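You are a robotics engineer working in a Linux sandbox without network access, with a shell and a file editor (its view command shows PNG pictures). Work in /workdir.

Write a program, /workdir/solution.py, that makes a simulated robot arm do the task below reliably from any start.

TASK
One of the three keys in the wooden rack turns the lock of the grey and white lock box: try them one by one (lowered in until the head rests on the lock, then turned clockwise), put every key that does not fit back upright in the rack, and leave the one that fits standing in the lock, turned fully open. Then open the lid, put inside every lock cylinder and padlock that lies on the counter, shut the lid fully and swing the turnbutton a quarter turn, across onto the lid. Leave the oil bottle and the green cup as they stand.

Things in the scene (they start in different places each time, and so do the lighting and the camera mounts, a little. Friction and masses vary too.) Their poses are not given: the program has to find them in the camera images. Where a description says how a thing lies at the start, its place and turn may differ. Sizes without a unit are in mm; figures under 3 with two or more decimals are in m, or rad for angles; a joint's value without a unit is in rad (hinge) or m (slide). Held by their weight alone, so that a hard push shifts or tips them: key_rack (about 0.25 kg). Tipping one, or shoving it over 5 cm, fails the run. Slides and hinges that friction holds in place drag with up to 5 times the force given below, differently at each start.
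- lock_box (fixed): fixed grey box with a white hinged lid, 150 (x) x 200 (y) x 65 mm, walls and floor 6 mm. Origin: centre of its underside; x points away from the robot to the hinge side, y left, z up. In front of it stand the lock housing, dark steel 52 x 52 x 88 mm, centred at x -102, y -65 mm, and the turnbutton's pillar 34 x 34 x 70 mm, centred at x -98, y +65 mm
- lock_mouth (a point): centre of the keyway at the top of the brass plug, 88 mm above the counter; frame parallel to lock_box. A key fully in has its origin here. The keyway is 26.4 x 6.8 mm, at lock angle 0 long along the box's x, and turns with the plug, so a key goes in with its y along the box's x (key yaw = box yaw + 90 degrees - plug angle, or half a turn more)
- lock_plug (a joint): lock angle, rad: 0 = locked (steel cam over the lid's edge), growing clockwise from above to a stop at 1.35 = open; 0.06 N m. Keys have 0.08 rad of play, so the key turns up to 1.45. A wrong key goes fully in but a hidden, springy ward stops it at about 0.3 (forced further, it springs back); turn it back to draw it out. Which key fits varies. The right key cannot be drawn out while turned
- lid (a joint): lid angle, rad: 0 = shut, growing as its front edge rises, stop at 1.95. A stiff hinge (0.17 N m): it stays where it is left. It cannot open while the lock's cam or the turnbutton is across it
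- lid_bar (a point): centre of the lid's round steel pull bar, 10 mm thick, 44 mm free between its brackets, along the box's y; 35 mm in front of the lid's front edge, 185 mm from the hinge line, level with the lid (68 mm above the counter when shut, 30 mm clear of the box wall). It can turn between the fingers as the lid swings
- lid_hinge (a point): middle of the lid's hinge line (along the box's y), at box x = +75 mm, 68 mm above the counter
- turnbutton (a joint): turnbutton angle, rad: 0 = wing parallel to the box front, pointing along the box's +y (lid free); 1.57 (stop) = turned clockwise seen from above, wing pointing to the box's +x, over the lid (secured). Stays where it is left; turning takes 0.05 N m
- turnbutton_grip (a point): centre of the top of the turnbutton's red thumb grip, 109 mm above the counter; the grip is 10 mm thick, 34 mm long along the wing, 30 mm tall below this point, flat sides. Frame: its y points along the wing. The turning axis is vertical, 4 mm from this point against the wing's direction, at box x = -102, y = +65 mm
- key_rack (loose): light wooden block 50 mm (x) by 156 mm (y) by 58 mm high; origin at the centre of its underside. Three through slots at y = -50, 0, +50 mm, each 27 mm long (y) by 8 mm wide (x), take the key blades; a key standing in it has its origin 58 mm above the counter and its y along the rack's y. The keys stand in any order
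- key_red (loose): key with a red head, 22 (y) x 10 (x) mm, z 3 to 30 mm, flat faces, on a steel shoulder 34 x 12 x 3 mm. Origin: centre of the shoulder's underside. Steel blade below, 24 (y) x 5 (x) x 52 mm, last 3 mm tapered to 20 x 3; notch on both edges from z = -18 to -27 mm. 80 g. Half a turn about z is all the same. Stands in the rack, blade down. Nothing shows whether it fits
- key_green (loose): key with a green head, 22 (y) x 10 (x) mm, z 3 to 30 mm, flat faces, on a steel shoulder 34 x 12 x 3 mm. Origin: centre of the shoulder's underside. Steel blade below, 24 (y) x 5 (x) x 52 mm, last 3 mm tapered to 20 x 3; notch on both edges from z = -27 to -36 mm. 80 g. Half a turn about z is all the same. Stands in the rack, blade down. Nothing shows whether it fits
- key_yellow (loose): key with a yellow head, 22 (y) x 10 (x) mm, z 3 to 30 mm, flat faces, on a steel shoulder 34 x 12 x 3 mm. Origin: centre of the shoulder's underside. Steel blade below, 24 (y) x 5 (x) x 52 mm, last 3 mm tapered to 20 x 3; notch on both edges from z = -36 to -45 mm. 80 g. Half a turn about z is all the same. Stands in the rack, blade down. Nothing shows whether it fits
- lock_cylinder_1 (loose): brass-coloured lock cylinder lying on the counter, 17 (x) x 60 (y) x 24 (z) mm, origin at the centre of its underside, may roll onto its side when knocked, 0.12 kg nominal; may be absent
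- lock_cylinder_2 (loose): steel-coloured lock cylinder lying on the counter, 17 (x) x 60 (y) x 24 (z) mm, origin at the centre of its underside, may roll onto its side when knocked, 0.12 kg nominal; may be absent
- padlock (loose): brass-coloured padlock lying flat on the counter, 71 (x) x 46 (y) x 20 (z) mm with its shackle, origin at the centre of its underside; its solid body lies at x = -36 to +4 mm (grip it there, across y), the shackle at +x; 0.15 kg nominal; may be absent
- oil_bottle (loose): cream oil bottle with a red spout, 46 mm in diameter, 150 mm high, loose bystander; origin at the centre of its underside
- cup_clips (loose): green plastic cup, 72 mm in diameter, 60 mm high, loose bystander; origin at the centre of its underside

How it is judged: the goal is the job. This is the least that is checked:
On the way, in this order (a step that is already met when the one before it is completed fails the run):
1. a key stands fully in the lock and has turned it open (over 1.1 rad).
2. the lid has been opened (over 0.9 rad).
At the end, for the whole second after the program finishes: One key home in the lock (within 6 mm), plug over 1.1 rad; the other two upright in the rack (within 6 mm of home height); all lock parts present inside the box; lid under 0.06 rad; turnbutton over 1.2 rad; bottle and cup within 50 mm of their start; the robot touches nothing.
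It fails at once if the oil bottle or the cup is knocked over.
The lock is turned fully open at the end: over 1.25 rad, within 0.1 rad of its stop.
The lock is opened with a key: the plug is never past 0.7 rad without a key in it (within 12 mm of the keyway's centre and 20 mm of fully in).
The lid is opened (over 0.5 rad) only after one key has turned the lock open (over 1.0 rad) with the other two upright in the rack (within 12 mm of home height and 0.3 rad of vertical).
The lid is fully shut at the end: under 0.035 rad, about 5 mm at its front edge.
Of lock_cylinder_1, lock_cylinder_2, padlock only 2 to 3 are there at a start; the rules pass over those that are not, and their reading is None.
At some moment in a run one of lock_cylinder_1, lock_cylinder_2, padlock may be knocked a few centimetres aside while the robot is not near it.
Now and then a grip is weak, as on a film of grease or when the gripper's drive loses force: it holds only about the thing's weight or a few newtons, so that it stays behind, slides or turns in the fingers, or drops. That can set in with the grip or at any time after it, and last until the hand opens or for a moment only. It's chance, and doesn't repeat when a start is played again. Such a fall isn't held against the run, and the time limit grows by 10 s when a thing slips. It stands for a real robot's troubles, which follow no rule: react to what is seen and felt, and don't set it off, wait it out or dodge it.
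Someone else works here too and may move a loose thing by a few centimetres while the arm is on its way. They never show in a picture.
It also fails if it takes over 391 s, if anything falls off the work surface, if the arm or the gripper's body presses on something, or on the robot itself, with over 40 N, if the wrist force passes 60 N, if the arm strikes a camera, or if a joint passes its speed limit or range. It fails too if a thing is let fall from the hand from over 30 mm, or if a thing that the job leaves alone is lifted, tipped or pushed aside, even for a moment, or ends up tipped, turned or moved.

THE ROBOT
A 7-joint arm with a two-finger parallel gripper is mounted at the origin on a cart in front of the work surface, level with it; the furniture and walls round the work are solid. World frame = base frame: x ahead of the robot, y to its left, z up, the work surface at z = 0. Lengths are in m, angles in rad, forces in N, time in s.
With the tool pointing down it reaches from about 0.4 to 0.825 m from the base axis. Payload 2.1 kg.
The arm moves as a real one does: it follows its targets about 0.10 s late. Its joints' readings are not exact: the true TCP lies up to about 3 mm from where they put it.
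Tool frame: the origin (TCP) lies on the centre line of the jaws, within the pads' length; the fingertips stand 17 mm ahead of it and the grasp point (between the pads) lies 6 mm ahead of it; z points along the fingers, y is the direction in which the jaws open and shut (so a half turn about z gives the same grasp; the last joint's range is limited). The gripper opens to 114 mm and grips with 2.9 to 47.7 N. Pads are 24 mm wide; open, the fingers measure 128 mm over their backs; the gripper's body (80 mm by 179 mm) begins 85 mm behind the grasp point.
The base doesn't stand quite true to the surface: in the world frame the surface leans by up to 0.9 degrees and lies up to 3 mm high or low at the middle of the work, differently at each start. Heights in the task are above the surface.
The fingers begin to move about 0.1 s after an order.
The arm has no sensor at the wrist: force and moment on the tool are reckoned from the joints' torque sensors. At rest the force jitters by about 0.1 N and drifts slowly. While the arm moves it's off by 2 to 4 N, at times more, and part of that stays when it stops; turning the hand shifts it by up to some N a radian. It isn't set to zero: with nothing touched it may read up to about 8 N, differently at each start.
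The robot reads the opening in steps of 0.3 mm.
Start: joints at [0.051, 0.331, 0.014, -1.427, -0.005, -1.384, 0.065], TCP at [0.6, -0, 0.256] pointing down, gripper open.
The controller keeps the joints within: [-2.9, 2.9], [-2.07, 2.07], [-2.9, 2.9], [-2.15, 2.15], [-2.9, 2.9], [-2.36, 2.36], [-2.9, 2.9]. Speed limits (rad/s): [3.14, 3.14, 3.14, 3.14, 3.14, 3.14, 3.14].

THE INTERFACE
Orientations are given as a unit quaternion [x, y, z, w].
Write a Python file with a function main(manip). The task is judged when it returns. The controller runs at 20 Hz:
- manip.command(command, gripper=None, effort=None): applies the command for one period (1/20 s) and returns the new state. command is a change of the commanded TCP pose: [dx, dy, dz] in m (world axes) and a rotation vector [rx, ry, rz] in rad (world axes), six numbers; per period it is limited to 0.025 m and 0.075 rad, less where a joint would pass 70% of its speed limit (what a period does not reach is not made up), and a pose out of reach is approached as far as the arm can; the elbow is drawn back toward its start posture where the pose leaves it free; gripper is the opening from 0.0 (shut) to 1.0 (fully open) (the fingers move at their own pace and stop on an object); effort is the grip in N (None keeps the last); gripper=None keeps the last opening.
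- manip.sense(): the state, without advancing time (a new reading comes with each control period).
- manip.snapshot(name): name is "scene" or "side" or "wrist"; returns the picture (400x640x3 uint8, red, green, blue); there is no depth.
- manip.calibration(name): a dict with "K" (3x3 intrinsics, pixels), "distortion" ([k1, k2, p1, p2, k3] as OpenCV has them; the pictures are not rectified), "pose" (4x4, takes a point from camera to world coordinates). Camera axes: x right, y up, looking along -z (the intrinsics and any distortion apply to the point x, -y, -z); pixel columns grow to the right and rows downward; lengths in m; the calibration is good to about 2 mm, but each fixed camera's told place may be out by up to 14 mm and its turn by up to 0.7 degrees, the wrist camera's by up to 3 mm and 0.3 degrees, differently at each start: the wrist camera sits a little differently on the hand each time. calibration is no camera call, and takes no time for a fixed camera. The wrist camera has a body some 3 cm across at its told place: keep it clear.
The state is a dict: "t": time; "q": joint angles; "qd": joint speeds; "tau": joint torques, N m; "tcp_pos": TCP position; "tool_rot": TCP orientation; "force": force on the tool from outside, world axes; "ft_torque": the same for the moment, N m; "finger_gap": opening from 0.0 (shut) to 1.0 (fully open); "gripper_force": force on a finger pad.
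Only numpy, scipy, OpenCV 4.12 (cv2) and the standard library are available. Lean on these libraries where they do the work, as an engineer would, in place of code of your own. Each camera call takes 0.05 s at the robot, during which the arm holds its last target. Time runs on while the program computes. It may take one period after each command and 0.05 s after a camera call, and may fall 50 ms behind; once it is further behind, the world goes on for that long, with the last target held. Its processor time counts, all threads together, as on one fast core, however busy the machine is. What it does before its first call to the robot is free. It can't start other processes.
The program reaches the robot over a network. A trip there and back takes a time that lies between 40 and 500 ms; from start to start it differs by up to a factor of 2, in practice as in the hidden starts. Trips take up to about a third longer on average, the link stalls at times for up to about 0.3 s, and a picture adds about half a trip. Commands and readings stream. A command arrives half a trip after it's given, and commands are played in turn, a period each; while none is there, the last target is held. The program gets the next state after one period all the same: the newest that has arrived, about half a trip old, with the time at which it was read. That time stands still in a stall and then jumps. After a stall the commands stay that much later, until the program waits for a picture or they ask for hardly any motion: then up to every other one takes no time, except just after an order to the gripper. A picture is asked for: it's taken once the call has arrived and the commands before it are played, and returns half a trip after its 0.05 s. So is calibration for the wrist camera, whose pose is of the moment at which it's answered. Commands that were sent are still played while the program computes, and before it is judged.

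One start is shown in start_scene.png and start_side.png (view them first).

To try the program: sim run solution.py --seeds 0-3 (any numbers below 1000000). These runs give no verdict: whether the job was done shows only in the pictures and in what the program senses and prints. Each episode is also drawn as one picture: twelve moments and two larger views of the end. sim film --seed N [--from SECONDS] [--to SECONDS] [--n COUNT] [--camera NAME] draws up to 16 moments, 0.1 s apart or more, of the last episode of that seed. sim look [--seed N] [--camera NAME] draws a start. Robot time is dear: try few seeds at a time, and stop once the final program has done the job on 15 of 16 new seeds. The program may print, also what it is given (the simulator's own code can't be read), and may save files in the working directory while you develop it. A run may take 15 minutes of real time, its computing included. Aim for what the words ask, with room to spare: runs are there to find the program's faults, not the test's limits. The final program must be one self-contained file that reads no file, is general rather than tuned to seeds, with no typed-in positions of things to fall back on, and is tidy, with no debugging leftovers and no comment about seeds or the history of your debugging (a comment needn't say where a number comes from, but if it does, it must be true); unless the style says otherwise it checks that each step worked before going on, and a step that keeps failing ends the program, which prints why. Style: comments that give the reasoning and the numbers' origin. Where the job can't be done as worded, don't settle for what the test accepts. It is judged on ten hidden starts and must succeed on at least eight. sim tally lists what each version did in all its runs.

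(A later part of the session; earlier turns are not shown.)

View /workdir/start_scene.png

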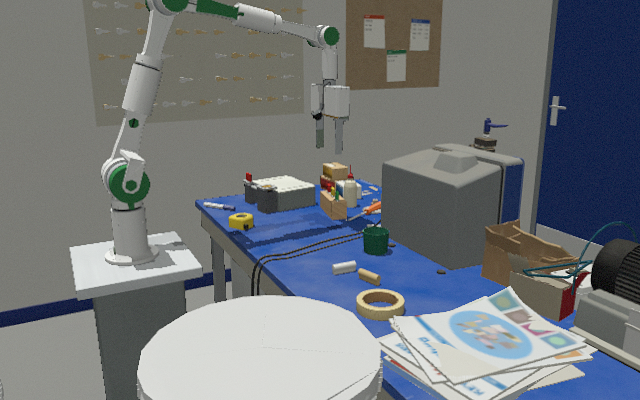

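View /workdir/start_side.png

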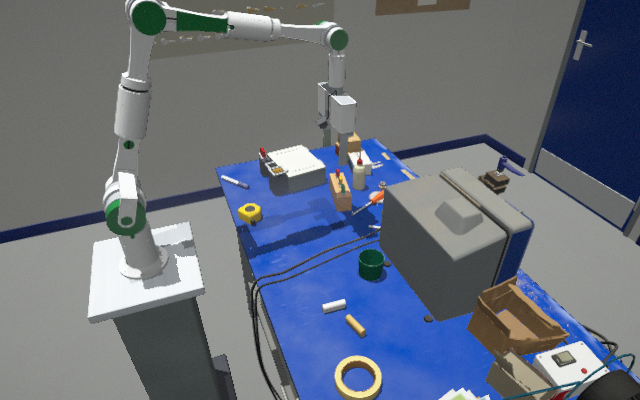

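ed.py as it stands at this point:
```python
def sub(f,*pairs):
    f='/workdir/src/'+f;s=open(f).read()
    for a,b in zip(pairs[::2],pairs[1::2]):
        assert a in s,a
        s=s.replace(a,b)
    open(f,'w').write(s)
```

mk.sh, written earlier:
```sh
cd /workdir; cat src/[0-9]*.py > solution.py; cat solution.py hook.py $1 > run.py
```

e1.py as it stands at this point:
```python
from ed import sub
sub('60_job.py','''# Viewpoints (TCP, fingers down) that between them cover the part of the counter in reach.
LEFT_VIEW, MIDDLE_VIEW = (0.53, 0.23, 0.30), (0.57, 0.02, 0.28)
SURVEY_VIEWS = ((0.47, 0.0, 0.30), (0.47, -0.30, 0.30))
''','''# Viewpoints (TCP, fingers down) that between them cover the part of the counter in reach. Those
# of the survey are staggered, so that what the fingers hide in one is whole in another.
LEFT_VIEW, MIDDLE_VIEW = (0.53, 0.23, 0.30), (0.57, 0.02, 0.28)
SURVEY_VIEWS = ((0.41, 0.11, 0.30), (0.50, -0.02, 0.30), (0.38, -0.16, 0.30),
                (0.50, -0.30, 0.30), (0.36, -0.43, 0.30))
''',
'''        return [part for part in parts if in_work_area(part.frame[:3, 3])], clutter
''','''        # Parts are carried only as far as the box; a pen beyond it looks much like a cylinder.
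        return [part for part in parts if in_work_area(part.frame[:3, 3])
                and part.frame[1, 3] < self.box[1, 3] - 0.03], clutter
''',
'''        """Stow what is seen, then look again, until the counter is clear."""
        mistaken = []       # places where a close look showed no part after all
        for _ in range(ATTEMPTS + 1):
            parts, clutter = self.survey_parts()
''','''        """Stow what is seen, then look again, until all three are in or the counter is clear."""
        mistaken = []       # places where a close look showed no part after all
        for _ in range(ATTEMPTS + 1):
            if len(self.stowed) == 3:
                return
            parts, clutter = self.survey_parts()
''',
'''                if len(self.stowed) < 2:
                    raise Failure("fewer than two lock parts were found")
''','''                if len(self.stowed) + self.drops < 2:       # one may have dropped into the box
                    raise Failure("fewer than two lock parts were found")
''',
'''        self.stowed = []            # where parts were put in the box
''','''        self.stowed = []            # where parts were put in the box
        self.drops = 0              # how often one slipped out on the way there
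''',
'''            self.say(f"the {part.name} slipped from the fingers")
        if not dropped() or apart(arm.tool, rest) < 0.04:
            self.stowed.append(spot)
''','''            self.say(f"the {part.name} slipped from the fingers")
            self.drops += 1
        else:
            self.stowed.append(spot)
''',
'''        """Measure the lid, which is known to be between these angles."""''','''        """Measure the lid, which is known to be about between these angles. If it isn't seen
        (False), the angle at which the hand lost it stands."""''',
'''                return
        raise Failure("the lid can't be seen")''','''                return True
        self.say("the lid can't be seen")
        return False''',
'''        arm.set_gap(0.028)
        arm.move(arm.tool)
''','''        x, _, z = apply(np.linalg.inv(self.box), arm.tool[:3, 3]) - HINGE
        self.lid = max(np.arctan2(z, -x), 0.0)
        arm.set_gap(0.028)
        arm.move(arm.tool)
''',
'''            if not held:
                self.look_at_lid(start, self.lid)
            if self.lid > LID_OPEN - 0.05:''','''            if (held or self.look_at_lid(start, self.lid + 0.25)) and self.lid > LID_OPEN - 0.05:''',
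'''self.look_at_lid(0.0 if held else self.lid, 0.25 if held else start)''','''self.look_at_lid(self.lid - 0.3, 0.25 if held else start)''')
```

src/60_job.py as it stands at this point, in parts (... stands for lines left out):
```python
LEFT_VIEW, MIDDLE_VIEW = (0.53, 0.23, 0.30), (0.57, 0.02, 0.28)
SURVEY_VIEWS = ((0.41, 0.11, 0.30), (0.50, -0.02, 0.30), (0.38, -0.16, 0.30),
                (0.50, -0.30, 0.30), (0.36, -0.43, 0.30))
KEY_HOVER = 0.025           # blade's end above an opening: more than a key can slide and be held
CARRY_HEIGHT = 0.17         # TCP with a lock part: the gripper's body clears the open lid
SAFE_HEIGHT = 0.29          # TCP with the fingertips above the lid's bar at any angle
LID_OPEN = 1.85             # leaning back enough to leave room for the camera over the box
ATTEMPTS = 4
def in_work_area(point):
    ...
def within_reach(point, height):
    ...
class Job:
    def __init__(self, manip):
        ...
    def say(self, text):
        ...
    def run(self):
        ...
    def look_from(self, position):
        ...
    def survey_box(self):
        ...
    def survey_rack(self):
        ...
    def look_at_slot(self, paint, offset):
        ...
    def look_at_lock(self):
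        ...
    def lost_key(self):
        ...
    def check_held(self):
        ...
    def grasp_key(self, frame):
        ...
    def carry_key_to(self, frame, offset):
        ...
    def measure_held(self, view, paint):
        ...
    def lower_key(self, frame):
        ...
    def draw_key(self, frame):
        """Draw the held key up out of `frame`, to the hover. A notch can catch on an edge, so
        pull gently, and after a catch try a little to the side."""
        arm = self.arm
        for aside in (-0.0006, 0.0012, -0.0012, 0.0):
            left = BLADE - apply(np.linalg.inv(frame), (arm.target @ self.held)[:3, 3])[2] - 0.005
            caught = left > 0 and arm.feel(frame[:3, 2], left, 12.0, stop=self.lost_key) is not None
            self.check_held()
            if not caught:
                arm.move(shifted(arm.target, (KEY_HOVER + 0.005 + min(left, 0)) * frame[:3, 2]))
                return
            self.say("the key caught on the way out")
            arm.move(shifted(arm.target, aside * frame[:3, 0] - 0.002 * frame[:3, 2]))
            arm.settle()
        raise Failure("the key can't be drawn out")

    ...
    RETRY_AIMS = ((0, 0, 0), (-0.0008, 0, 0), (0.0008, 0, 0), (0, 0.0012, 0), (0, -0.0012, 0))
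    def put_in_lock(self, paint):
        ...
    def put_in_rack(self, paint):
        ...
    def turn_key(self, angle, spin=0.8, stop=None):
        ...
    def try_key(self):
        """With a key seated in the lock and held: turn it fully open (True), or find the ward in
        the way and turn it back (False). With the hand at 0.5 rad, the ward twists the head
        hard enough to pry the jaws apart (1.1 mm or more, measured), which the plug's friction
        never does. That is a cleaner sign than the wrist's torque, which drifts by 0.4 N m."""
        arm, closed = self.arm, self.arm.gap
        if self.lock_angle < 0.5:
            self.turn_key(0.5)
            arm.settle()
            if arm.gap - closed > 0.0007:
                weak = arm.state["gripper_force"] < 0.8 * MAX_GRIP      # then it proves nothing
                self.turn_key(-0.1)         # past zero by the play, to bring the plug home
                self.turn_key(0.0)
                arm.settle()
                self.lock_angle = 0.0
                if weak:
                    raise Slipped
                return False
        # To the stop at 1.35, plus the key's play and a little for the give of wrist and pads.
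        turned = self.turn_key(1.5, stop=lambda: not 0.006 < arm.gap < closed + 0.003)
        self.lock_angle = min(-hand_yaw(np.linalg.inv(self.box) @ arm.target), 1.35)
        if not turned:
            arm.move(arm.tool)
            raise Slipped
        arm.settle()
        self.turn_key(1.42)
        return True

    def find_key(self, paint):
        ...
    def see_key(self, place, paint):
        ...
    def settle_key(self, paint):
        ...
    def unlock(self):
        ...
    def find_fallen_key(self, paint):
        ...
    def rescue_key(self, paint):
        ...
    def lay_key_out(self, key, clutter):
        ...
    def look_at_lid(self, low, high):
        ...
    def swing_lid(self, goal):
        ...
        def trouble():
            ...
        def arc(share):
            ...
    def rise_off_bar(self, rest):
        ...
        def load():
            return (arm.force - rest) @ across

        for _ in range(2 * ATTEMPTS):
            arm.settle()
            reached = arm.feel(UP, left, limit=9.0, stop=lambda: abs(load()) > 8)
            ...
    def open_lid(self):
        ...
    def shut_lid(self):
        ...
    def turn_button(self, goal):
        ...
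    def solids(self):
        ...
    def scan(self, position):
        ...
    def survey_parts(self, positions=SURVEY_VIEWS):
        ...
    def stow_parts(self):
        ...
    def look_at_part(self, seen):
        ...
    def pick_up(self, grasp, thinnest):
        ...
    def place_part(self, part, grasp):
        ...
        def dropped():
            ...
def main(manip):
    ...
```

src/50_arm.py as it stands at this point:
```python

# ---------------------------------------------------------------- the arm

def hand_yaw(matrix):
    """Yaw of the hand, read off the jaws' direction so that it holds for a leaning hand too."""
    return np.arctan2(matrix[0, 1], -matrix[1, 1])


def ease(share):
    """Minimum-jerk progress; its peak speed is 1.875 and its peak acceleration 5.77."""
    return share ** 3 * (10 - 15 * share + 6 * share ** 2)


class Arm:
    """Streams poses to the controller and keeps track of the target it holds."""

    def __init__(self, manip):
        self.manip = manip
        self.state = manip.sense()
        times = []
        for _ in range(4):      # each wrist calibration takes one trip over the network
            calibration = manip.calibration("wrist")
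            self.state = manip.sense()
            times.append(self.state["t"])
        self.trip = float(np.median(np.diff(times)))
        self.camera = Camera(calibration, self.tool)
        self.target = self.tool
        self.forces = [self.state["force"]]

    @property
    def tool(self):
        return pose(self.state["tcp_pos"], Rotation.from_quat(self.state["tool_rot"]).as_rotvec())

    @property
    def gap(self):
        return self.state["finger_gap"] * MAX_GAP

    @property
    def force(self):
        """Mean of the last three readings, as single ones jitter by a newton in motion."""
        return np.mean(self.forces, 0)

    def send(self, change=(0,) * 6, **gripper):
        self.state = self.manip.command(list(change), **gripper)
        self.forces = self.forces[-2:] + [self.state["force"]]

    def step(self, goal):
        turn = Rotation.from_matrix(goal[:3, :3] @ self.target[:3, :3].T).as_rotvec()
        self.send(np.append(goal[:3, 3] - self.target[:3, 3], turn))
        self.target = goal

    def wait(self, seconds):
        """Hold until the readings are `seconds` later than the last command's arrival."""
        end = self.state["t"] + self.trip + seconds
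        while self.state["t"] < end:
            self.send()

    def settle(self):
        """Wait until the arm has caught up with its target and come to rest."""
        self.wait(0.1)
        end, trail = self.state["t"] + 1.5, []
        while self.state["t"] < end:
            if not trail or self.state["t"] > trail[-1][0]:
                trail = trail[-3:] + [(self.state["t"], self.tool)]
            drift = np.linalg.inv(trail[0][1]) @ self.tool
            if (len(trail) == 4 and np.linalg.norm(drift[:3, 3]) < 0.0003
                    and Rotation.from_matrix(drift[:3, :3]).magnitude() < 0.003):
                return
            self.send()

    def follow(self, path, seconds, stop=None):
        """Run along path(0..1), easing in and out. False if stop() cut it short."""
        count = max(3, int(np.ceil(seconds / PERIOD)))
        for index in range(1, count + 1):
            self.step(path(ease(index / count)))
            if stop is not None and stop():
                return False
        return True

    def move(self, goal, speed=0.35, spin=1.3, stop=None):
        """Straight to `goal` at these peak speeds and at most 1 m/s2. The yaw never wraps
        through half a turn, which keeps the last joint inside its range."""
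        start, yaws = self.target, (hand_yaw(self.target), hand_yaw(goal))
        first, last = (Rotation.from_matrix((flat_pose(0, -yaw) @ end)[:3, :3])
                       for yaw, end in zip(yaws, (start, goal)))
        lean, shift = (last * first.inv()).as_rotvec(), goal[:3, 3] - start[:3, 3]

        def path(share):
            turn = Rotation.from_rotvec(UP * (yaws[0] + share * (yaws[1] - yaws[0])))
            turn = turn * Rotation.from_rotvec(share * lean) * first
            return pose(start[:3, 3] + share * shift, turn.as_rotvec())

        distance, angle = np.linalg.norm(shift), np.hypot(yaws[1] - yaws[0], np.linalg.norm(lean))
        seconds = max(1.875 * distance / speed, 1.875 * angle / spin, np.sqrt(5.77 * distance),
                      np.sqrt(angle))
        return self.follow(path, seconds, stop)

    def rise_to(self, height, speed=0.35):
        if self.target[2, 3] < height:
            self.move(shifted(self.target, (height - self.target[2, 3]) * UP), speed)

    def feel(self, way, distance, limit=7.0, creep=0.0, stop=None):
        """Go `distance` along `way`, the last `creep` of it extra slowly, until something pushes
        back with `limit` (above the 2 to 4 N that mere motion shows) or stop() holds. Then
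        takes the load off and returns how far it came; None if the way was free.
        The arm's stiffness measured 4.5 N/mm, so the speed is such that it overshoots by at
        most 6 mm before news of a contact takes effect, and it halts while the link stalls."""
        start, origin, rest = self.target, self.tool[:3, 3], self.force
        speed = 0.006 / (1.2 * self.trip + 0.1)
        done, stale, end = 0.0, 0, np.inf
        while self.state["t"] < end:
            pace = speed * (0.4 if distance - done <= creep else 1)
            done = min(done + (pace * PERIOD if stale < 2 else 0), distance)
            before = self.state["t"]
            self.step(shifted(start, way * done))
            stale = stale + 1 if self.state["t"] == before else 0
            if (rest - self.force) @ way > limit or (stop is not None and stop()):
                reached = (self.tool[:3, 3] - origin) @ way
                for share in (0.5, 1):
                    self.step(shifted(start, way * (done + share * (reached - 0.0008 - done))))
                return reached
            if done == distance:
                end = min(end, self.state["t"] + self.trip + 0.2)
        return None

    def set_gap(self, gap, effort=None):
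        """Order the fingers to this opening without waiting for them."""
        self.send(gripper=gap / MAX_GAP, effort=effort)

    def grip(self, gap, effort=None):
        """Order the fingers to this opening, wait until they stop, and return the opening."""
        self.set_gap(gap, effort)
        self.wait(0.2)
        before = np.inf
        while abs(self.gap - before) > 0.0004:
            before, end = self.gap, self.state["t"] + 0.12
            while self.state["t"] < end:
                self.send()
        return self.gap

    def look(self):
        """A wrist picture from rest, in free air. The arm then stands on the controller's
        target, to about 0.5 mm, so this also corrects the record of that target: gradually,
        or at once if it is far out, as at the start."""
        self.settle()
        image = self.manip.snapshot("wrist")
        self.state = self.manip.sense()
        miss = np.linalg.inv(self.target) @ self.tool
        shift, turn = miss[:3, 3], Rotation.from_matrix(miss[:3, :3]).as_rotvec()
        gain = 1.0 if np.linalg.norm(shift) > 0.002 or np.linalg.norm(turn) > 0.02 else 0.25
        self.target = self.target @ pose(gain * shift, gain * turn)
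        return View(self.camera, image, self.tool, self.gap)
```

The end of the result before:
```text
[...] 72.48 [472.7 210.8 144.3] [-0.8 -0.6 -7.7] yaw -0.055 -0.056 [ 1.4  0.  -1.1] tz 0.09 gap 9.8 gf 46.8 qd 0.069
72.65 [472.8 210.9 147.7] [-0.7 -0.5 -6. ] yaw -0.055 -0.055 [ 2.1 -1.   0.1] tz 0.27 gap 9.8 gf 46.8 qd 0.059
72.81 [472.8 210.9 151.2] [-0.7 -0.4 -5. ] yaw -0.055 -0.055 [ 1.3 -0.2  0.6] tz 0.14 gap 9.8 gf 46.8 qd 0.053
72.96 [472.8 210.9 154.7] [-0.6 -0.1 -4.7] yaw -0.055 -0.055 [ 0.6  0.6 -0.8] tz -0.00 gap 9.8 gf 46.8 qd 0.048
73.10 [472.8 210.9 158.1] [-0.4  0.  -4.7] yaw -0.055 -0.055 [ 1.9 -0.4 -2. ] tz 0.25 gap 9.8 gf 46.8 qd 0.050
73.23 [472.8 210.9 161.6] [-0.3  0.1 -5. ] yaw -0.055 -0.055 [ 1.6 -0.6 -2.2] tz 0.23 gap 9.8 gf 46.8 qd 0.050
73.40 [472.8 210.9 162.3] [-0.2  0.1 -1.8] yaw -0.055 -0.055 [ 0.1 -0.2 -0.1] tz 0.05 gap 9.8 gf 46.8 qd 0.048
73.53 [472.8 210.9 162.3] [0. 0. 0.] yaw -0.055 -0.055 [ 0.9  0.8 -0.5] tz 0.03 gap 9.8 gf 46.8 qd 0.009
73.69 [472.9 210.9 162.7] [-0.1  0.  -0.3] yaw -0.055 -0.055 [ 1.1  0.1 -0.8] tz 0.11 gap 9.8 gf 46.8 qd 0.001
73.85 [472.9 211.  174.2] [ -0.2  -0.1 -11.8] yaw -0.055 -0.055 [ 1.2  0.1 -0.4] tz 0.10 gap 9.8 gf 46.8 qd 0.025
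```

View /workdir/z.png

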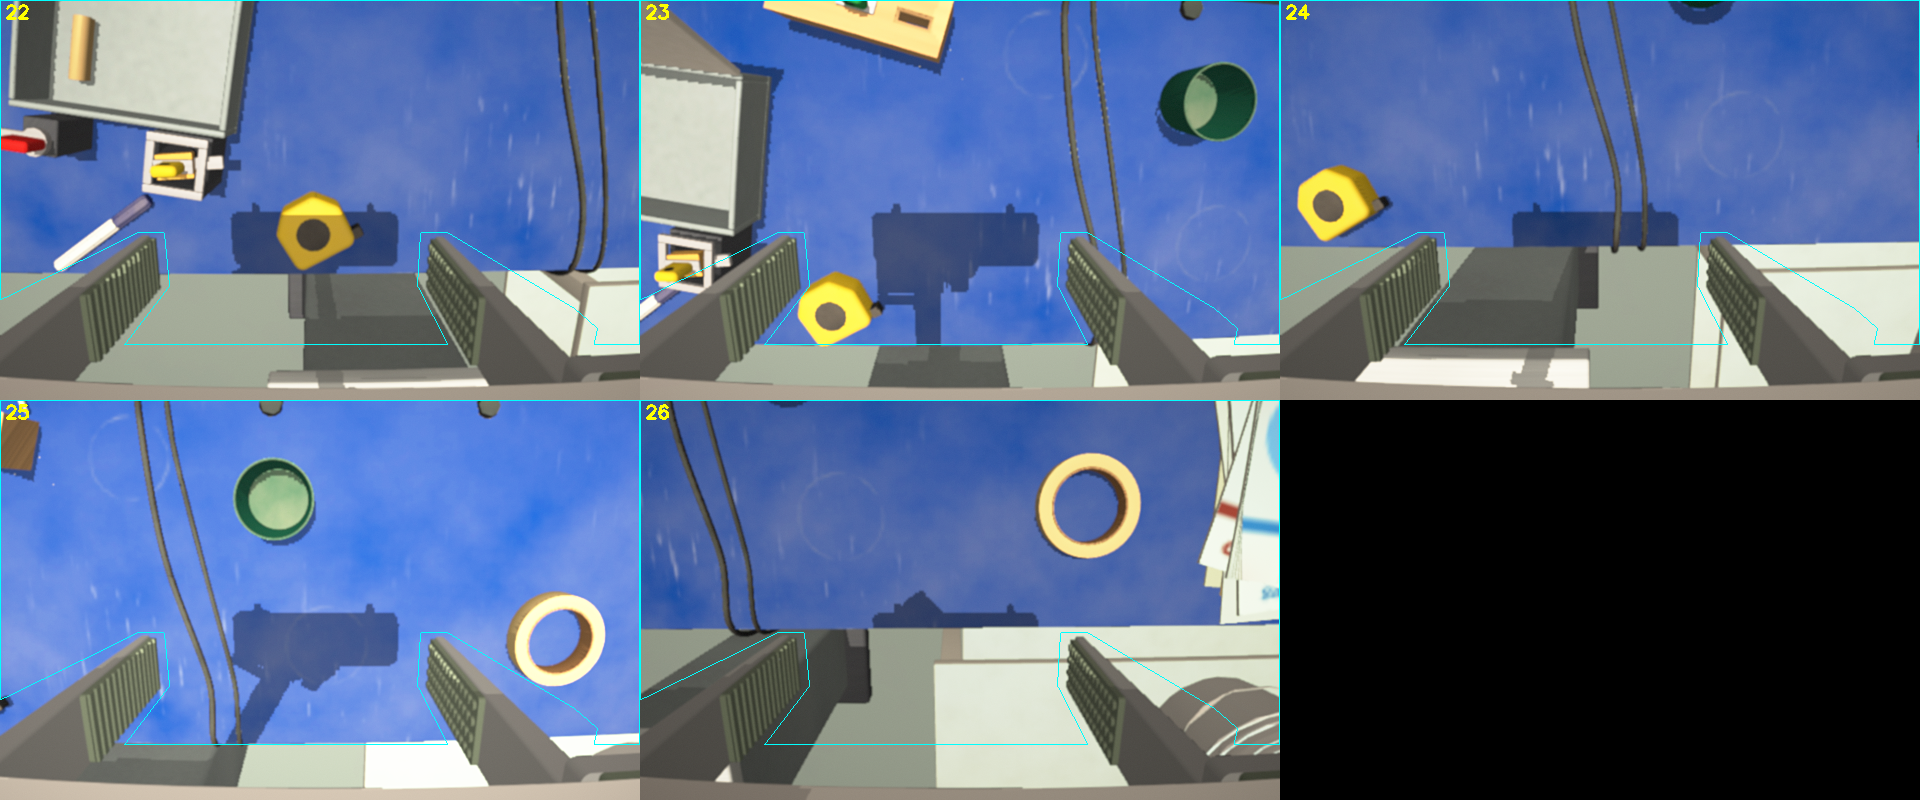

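```bash
cd /workdir && sim film --seed 17 --from 44 --to 47 --n 4 --camera side
```

View /workdir/pics/film_45_17.png

```text
picture: /workdir/pics/part_5_17.png
```

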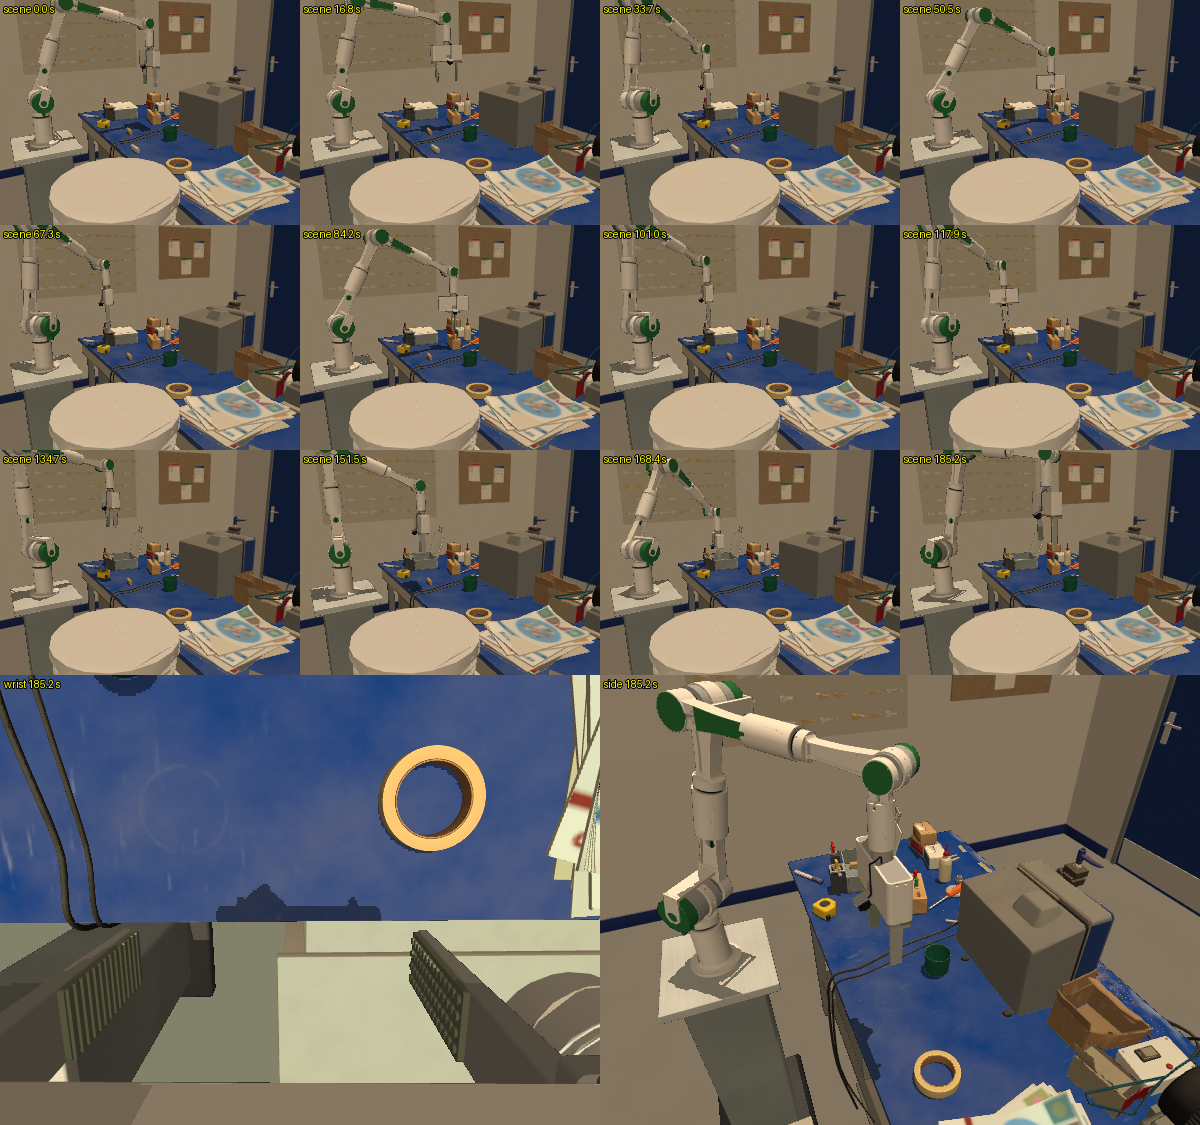

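```bash
cd /workdir && sim film --seed 17 --from 44.2 --to 45.3 --n 12 --camera side; python3 -c "
import cv2,numpy as np,glob
im=cv2.imread('pics/part_6_17.png');h,w=im.shape[0]//3,im.shape[1]//4
T=[cv2.resize(im[r*h+80:r*h+225,c*w+60:c*w+220],None,fx=3,fy=3,interpolation=cv2.INTER_CUBIC) for r in range(3) for c in range(4)]
cv2.imwrite('z.png',np.vstack([np.hstack(T[i:i+4]) for i in (0,4,8)]))"
```

View /workdir/z.png

```text
picture: /workdir/pics/part_6_17.png
```

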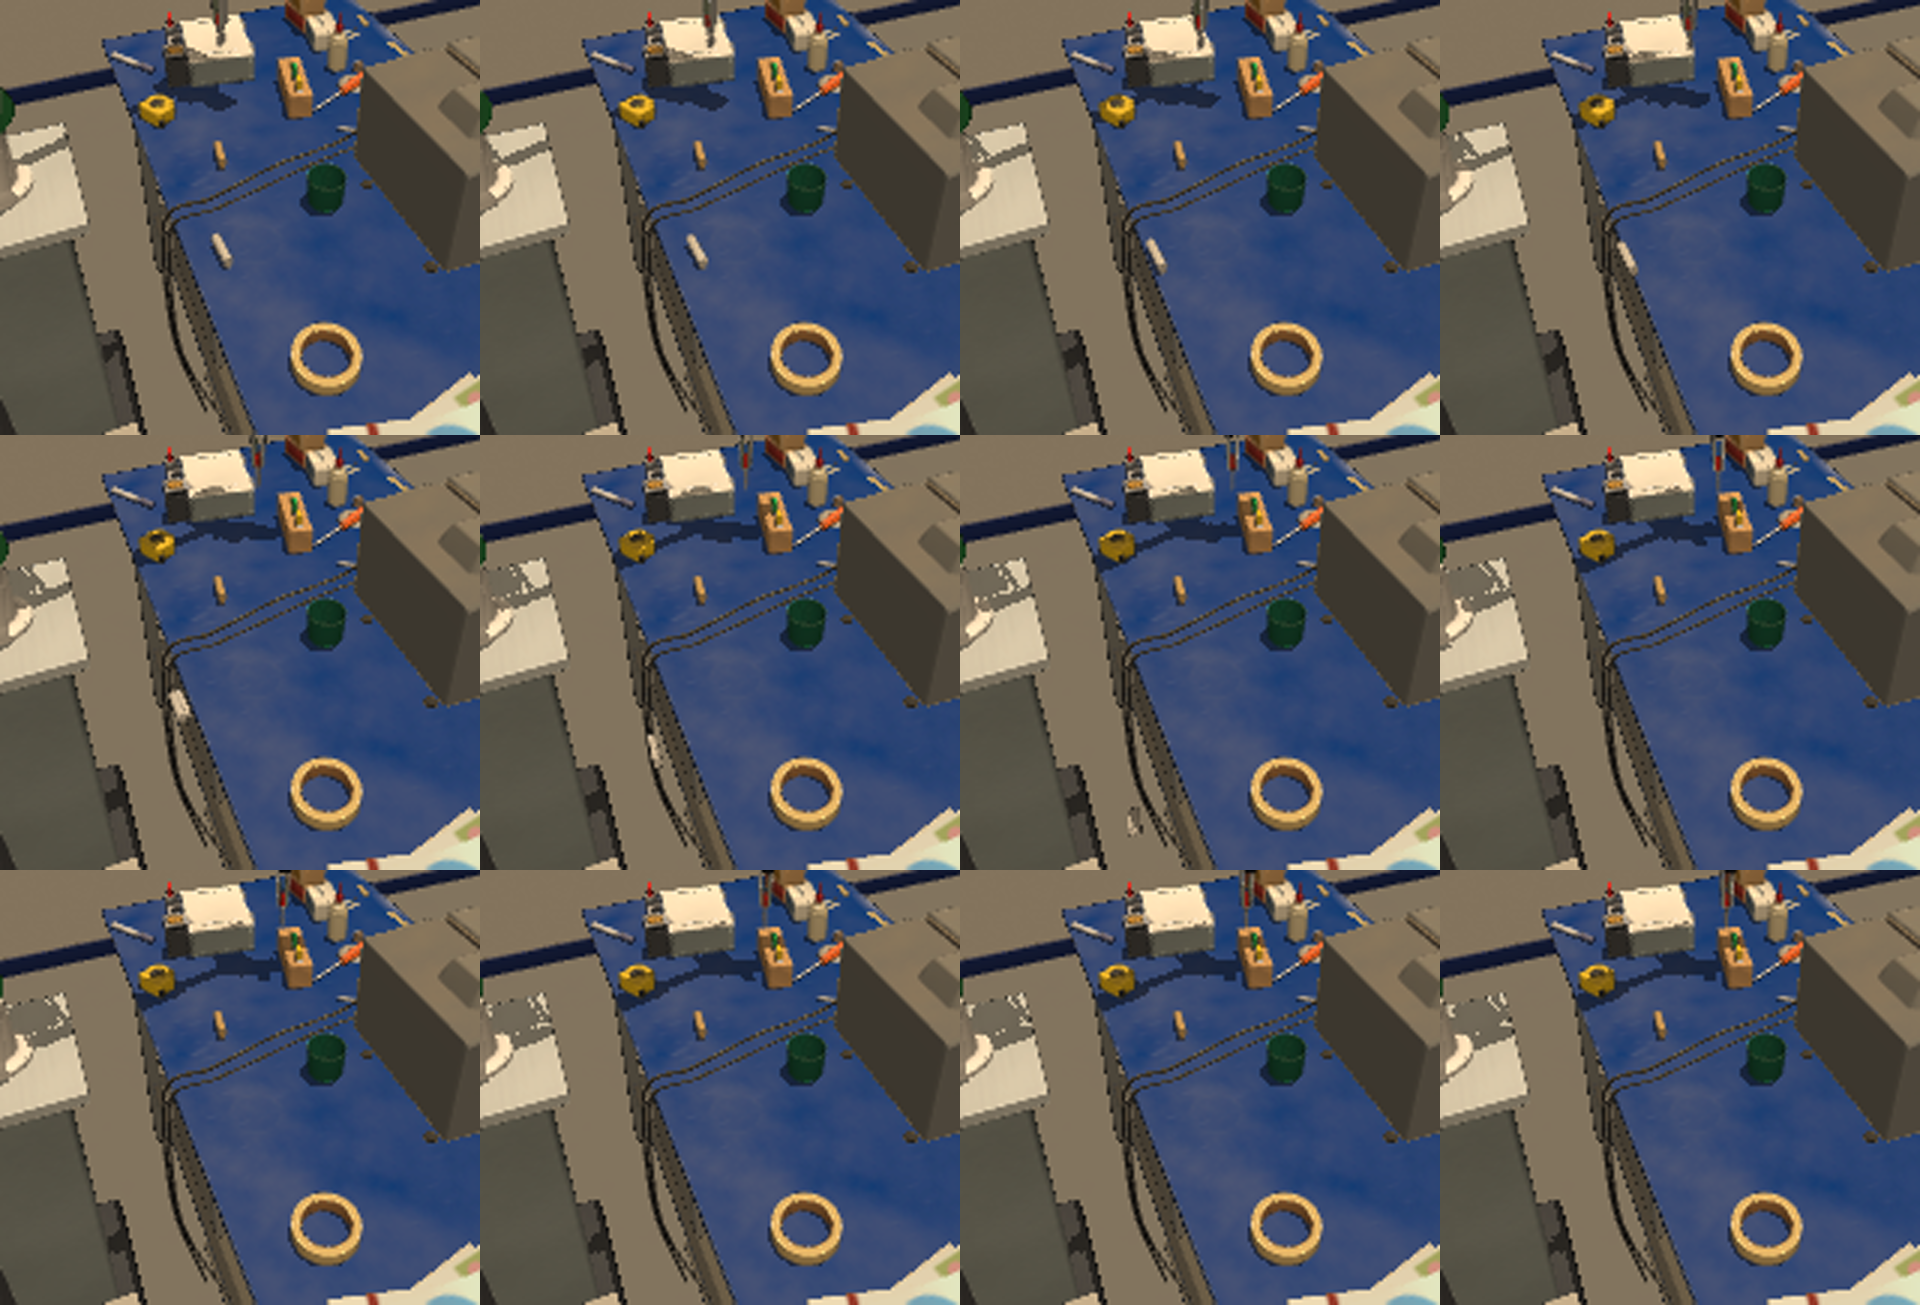

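```bash
cd /workdir && cat > e1.py <<'EOF'
from ed import sub
sub('60_job.py','''                if len(self.stowed) + self.drops < 2:       # one may have dropped into the box
                    raise Failure("fewer than two lock parts were found")
''','''                if len(self.stowed) < 2:
                    self.say("fewer than two parts were stowed; another may have fallen")
''','''        self.drops = 0              # how often one slipped out on the way there
''','','''            self.drops += 1
''','',
'''        """Draw the held key up out of `frame`, to the hover. A notch can catch on an edge, so
        pull gently, and after a catch try a little to the side."""
        arm = self.arm
        for aside in (-0.0006, 0.0012, -0.0012, 0.0):
            left = BLADE - apply(np.linalg.inv(frame), (arm.target @ self.held)[:3, 3])[2] - 0.005
            caught = left > 0 and arm.feel(frame[:3, 2], left, 12.0, stop=self.lost_key) is not None
            self.check_held()
            if not caught:
                arm.move(shifted(arm.target, (KEY_HOVER + 0.005 + min(left, 0)) * frame[:3, 2]))
                return
            self.say("the key caught on the way out")
            arm.move(shifted(arm.target, aside * frame[:3, 0] - 0.002 * frame[:3, 2]))
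            arm.settle()
''','''        """Draw the held key up out of `frame`, to the hover. A notch catches if the blade leans
        on the cam's end of the keyway. So first take any side load off, pull gently, and after
        a catch try a little to the side."""
        arm, along, up = self.arm, frame[:3, 0], frame[:3, 2]
        arm.settle()
        rest, offset = arm.force, (arm.tool - arm.target)[:3, 3] @ along
        for aside in (offset - 0.0003, -0.0007, -0.0007, 0.0022, 0.0007):
            arm.move(shifted(arm.target, aside * along))
            left = BLADE - apply(np.linalg.inv(frame), (arm.target @ self.held)[:3, 3])[2] - 0.005
            caught = left > 0 and arm.feel(up, left, 12.0, stop=self.lost_key, rest=rest) is not None
            self.check_held()
            if not caught:
                arm.move(shifted(arm.target, (KEY_HOVER + 0.005 + min(left, 0)) * up))
                return
            self.say("the key caught on the way out")
            arm.move(shifted(arm.target, -0.001 * up))
            arm.settle()
''',
'''                self.turn_key(0.0)
                arm.settle()
''','''                self.turn_key(0.0)
''',
'''reached = arm.feel(UP, left, limit=9.0, stop=lambda: abs(load()) > 8)''','''reached = arm.feel(UP, left, limit=12.0, stop=lambda: abs(load()) > 8, rest=rest)''')
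sub('50_arm.py','creep=0.0, stop=None):','creep=0.0, stop=None, rest=None):',
'''        takes the load off and returns how far it came; None if the way was free.
''','''        takes the load off and returns how far it came; None if the way was free. `rest` is the
        force reading without load, if it isn't the present one.
''',
'''        start, origin, rest = self.target, self.tool[:3, 3], self.force
''','''        start, origin = self.target, self.tool[:3, 3]
        rest = self.force if rest is None else rest
''')
EOF
python3 e1.py; sh mk.sh; sim run run.py --seeds 18,16,19,20,21,22,23,24
```

```text
seed 18: ran (239.84 s, 0.64 s of it while the program computed)
  peaks (forces smoothed over 0.04 s; joint_speed as a share of its limit): {'wrist_N': 27.81, 'joint_speed': 0.57}; upsets: ['lock_cylinder_1 knocked at 8.6 s', 'lock_cylinder_1 was moved 35 mm at 140.1 s']
  printed:
    [ 13.2 s] box at [0.563 0.305 0.003], yaw -0.16
    [ 17.2 s] rack at [0.616 0.03  0.003], yaw -0.23
            feel lower_key 32.7 dist 67.0 58.0
            feel lower_key 48.8 dist 67.0 60.0
    [ 51.6 s] the red key doesn't fit and is back in the rack
            feel lower_key 67.0 dist 67.0 59.6
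            feel lower_key 83.5 dist 67.0 58.9
    [ 86.2 s] the yellow key doesn't fit and is back in the rack
            feel lower_key 101.0 dist 67.0 57.3
    [108.6 s] the green key fits: lock open at 1.35 rad
    [125.3 s] lid open
    [139.2 s] on the counter: cylinder, padlock
    [143.1 s] picking the cylinder at [ 0.393 -0.349]
            feel pick_up 148.0 dist 40.0 32.9
            feel place_part 159.3 dist 43.0 37.0
    [167.4 s] picking the padlock at [ 0.482 -0.421]
            feel pick_up 173.6 dist 40.0 30.8
            feel place_part 185.4 dist 43.0 34.8
    [200.6 s] on the counter: nothing
            feel shut_lid 218.6 dist 18.0 10.9
    [224.0 s] lid shut (-0.003 rad)
    [226.8 s] turnbutton at 0.12 rad
    [238.3 s] turnbutton at 1.62 rad
    [238.3 s] done
    log 42
seed 16: ran (238.87 s, 0.66 s of it while the program computed)
  peaks (forces smoothed over 0.04 s; joint_speed as a share of its limit): {'wrist_N': 23.57, 'joint_speed': 0.52}; upsets: ['lock_cylinder_1 was moved 20 mm at 5.2 s']
  printed:
    [ 13.3 s] box at [0.579 0.269 0.001], yaw -0.06
    [ 16.3 s] rack at [0.581 0.02  0.004], yaw 0.18
    [ 23.6 s] the yellow key has slipped
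    [ 25.7 s] it stands in the rack
            feel lower_key 40.7 dist 67.0 65.1
    [ 44.2 s] the yellow key has slipped
    [ 46.9 s] it stands in the lock
            feel lower_key 65.4 dist 67.0 58.4
    [ 67.7 s] the yellow key doesn't fit and is back in the rack
            feel lower_key 83.2 dist 67.0 58.8
            feel lower_key 98.8 dist 67.0 61.1
    [101.4 s] the green key doesn't fit and is back in the rack
            feel lower_key 116.0 dist 67.0 59.4
    [123.4 s] the red key fits: lock open at 1.35 rad
    [139.1 s] lid open
    [152.4 s] on the counter: padlock, cylinder
    [154.3 s] picking the padlock at [ 0.483 -0.316]
            feel pick_up 160.4 dist 40.0 32.0
            feel place_part 170.2 dist 43.0 34.2
    [175.2 s] picking the cylinder at [ 0.511 -0.031]
            feel pick_up 181.5 dist 40.0 32.7
            feel place_part 189.9 dist 43.0 34.3
    [203.9 s] on the counter: nothing
            feel shut_lid 220.6 dist 18.0 8.4
    [225.8 s] lid shut (-0.008 rad)
    [227.7 s] turnbutton at 0.45 rad
    [237.3 s] turnbutton at 1.65 rad
    [237.3 s] done
    log 44
seed 19: ran (239.72 s, 0.97 s of it while the program computed)
  peaks (forces smoothed over 0.04 s; joint_speed as a share of its limit): {'wrist_N': 23.87, 'joint_speed': 0.71}; upsets: ['padlock knocked at 13.6 s']
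  printed:
    [ 12.6 s] box at [0.563 0.335 0.002], yaw -0.17
    [ 19.3 s] rack at [ 0.479 -0.011 -0.001], yaw -0.27
            feel lower_key 35.4 dist 67.0 58.3
            feel lower_key 51.1 dist 67.0 59.1
    [ 53.7 s] the green key doesn't fit and is back in the rack
    [ 60.8 s] the yellow key has slipped
    [ 63.3 s] it stands in the rack
            feel lower_key 77.5 dist 67.0 57.0
            feel lower_key 92.8 dist 67.0 58.2
    [ 95.6 s] the yellow key doesn't fit and is back in the rack
            feel lower_key 110.7 dist 67.0 57.7
    [119.0 s] the red key fits: lock open at 1.35 rad
    [134.7 s] lid open
    [149.0 s] on the counter: padlock, cylinder
    [151.2 s] picking the padlock at [ 0.467 -0.318]
            feel pick_up 156.0 dist 40.0 31.8
            feel place_part 166.7 dist 43.0 35.3
    [172.1 s] picking the cylinder at [ 0.551 -0.072]
            feel pick_up 177.7 dist 40.0 31.0
            feel place_part 186.8 dist 43.0 33.1
    [202.6 s] on the counter: nothing
            feel shut_lid 220.5 dist 18.0 12.8
    [225.7 s] lid shut (-0.007 rad)
    [228.1 s] turnbutton at 0.30 rad
    [238.2 s] turnbutton at 1.59 rad
    [238.2 s] done
    log 43
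seed 20: ran (169.26 s, 0.39 s of it while the program computed)
  peaks (forces smoothed over 0.04 s; joint_speed as a share of its limit): {'wrist_N': 19.78, 'joint_speed': 0.49}; upsets: ['lock_cylinder_1 was moved 26 mm at 73.6 s']
  printed:
    [ 13.2 s] box at [ 0.539  0.293 -0.002], yaw 0.02
    [ 16.7 s] rack at [ 0.67   0.046 -0.001], yaw -0.06
            feel lower_key 34.0 dist 67.0 62.6
    [ 43.3 s] the yellow key fits: lock open at 1.35 rad
    [ 59.7 s] lid open
    [ 73.0 s] on the counter: padlock, cylinder
    [ 74.9 s] picking the padlock at [ 0.353 -0.353]
            feel pick_up 79.6 dist 40.0 29.8
            feel place_part 90.1 dist 43.0 28.5
    [ 99.3 s] picking the cylinder at [ 0.4   -0.413]
            feel pick_up 104.3 dist 40.0 27.7
            feel place_part 115.8 dist 43.0 34.2
    [130.7 s] on the counter: nothing
            feel shut_lid 148.8 dist 18.0 14.6
    [154.3 s] lid shut (-0.010 rad)
    [156.8 s] turnbutton at 0.21 rad
    [167.8 s] turnbutton at 1.59 rad
    [167.8 s] done
    log 41
seed 21: ran (243.52 s, 0.54 s of it while the program computed)
  peaks (forces smoothed over 0.04 s; joint_speed as a share of its limit): {'wrist_N': 21.44, 'joint_speed': 0.52}; upsets: ['lock_cylinder_1 knocked at 44.7 s']
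  printed:
    [ 13.5 s] box at [ 0.593  0.283 -0.001], yaw -0.16
    [ 17.0 s] rack at [0.612 0.048 0.001], yaw -0.07
            feel lower_key 32.8 dist 67.0 56.7
            feel lower_key 48.6 dist 67.0 59.9
    [ 51.1 s] the red key doesn't fit and is back in the rack
            feel lower_key 66.4 dist 67.0 57.4
            feel lower_key 82.6 dist 67.0 59.9
    [ 85.1 s] the green key doesn't fit and is back in the rack
            feel lower_key 98.5 dist 67.0 33.6
    [ 98.5 s] the key stopped short
            feel lower_key 107.2 dist 67.0 60.7
    [114.5 s] the yellow key fits: lock open at 1.35 rad
    [130.4 s] lid open
    [143.5 s] on the counter: cylinder, padlock, cylinder
    [146.3 s] picking the cylinder at [ 0.477 -0.49 ]
            feel pick_up 151.2 dist 40.0 32.8
            feel place_part 163.4 dist 43.0 36.0
    [170.9 s] picking the padlock at [ 0.369 -0.35 ]
            feel pick_up 177.1 dist 40.0 32.5
            feel place_part 187.8 dist 43.0 31.3
    [193.1 s] picking the cylinder at [ 0.568 -0.08 ]
            feel pick_up 199.1 dist 40.0 32.0
            feel place_part 207.7 dist 43.0 33.7
            feel shut_lid 223.8 dist 18.0 5.2
    [229.1 s] lid shut (-0.005 rad)
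    [231.5 s] turnbutton at 0.03 rad
    [242.0 s] turnbutton at 1.59 rad
    [242.0 s] done
    log 45
seed 22: ran (188.67 s, 0.62 s of it while the program computed)
  peaks (forces smoothed over 0.04 s; joint_speed as a share of its limit): {'wrist_N': 18.85, 'joint_speed': 0.54}
  printed:
    [ 12.7 s] box at [ 0.55   0.273 -0.004], yaw 0.07
    [ 16.0 s] rack at [ 0.614  0.025 -0.003], yaw -0.20
            feel lower_key 30.7 dist 67.0 59.0
            feel lower_key 46.3 dist 67.0 59.6
    [ 48.7 s] the red key doesn't fit and is back in the rack
            feel lower_key 62.9 dist 67.0 59.2
    [ 70.5 s] the green key fits: lock open at 1.35 rad
    [ 86.8 s] lid open
    [100.6 s] on the counter: cylinder, cylinder
    [102.6 s] picking the cylinder at [ 0.325 -0.382]
            feel pick_up 109.6 dist 40.0 30.7
            feel place_part 120.0 dist 43.0 32.8
    [125.2 s] picking the cylinder at [0.501 0.022]
            feel pick_up 130.3 dist 40.0 30.8
            feel place_part 138.1 dist 43.0 32.4
    [152.6 s] on the counter: nothing
            feel shut_lid 170.1 dist 18.0 14.0
    [174.8 s] lid shut (-0.006 rad)
    [176.9 s] turnbutton at 0.33 rad
    [187.2 s] turnbutton at 1.59 rad
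    [187.2 s] done
    log 46
seed 23: ran (213.92 s, 0.65 s of it while the program computed)
  peaks (forces smoothed over 0.04 s; joint_speed as a share of its limit): {'wrist_N': 24.36, 'joint_speed': 0.54}; upsets: ['lock_cylinder_1 was moved 27 mm at 4.8 s', 'padlock knocked at 36.4 s']
  printed:
    [ 12.0 s] box at [0.505 0.245 0.002], yaw -0.15
    [ 16.0 s] rack at [0.52  0.021 0.004], yaw -0.29
    [ 23.7 s] the red key has slipped
    [ 26.0 s] it stands in the rack
            feel lower_key 40.8 dist 67.0 58.2
            feel lower_key 57.0 dist 67.0 58.4
    [ 59.8 s] the red key doesn't fit and is back in the rack
            feel lower_key 75.9 dist 67.0 58.5
    [ 83.6 s] the green key fits: lock open at 1.35 rad
    [100.4 s] lid open
    [114.5 s] on the counter: padlock, cylinder, cylinder
    [116.6 s] picking the padlock at [ 0.47  -0.365]
            feel pick_up 123.9 dist 40.0 33.7
            feel place_part 134.5 dist 43.0 35.3
    [141.0 s] picking the cylinder at [ 0.42  -0.294]
            feel pick_up 147.4 dist 40.0 34.3
            feel place_part 157.8 dist 43.0 32.9
    [163.0 s] picking the cylinder at [0.448 0.002]
            feel pick_up 169.7 dist 40.0 35.2
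            feel place_part 178.4 dist 43.0 38.2
            feel shut_lid 194.4 dist 18.0 8.0
    [199.5 s] lid shut (-0.003 rad)
    [201.9 s] turnbutton at 0.24 rad
    [212.4 s] turnbutton at 1.59 rad
    [212.4 s] done
    log 48
seed 24: ran (191.48 s, 0.42 s of it while the program computed)
  peaks (forces smoothed over 0.04 s; joint_speed as a share of its limit): {'wrist_N': 18.43, 'joint_speed': 0.48}; upsets: ['lock_cylinder_1 knocked at 32.8 s', 'lock_cylinder_1 was moved 35 mm at 88.5 s']
  printed:
    [ 13.4 s] box at [0.564 0.253 0.003], yaw 0.01
    [ 17.3 s] rack at [0.673 0.039 0.002], yaw 0.03
            feel lower_key 34.3 dist 67.0 50.0
    [ 34.3 s] the key stopped short
            feel draw_key 36.9 dist 38.2 26.6
    [ 36.9 s] the key caught on the way out
            feel lower_key 46.5 dist 67.0 59.4
    [ 54.9 s] the red key fits: lock open at 1.35 rad
    [ 71.6 s] lid open
    [ 87.5 s] on the counter: cylinder, padlock
    [ 91.6 s] picking the cylinder at [ 0.554 -0.442]
            feel pick_up 97.3 dist 40.0 29.6
            feel place_part 109.5 dist 43.0 34.4
    [116.8 s] picking the padlock at [ 0.455 -0.314]
            feel pick_up 124.2 dist 40.0 31.0
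            feel place_part 135.0 dist 43.0 33.7
    [151.9 s] on the counter: nothing
            feel shut_lid 171.0 dist 18.0 14.9
    [176.3 s] lid shut (-0.005 rad)
    [178.7 s] turnbutton at 0.21 rad
    [190.0 s] turnbutton at 1.62 rad
    [190.0 s] done
    log 47
seed 16 drawn, picture: /workdir/pics/film_53_16.png
seed 18 drawn, picture: /workdir/pics/film_53_18.png
seed 19 drawn, picture: /workdir/pics/film_53_19.png
seed 20 drawn, picture: /workdir/pics/film_53_20.png
seed 21 drawn, picture: /workdir/pics/film_53_21.png
seed 22 drawn, picture: /workdir/pics/film_53_22.png
seed 23 drawn, picture: /workdir/pics/film_53_23.png
seed 24 drawn, picture: /workdir/pics/film_53_24.png
8 run
```

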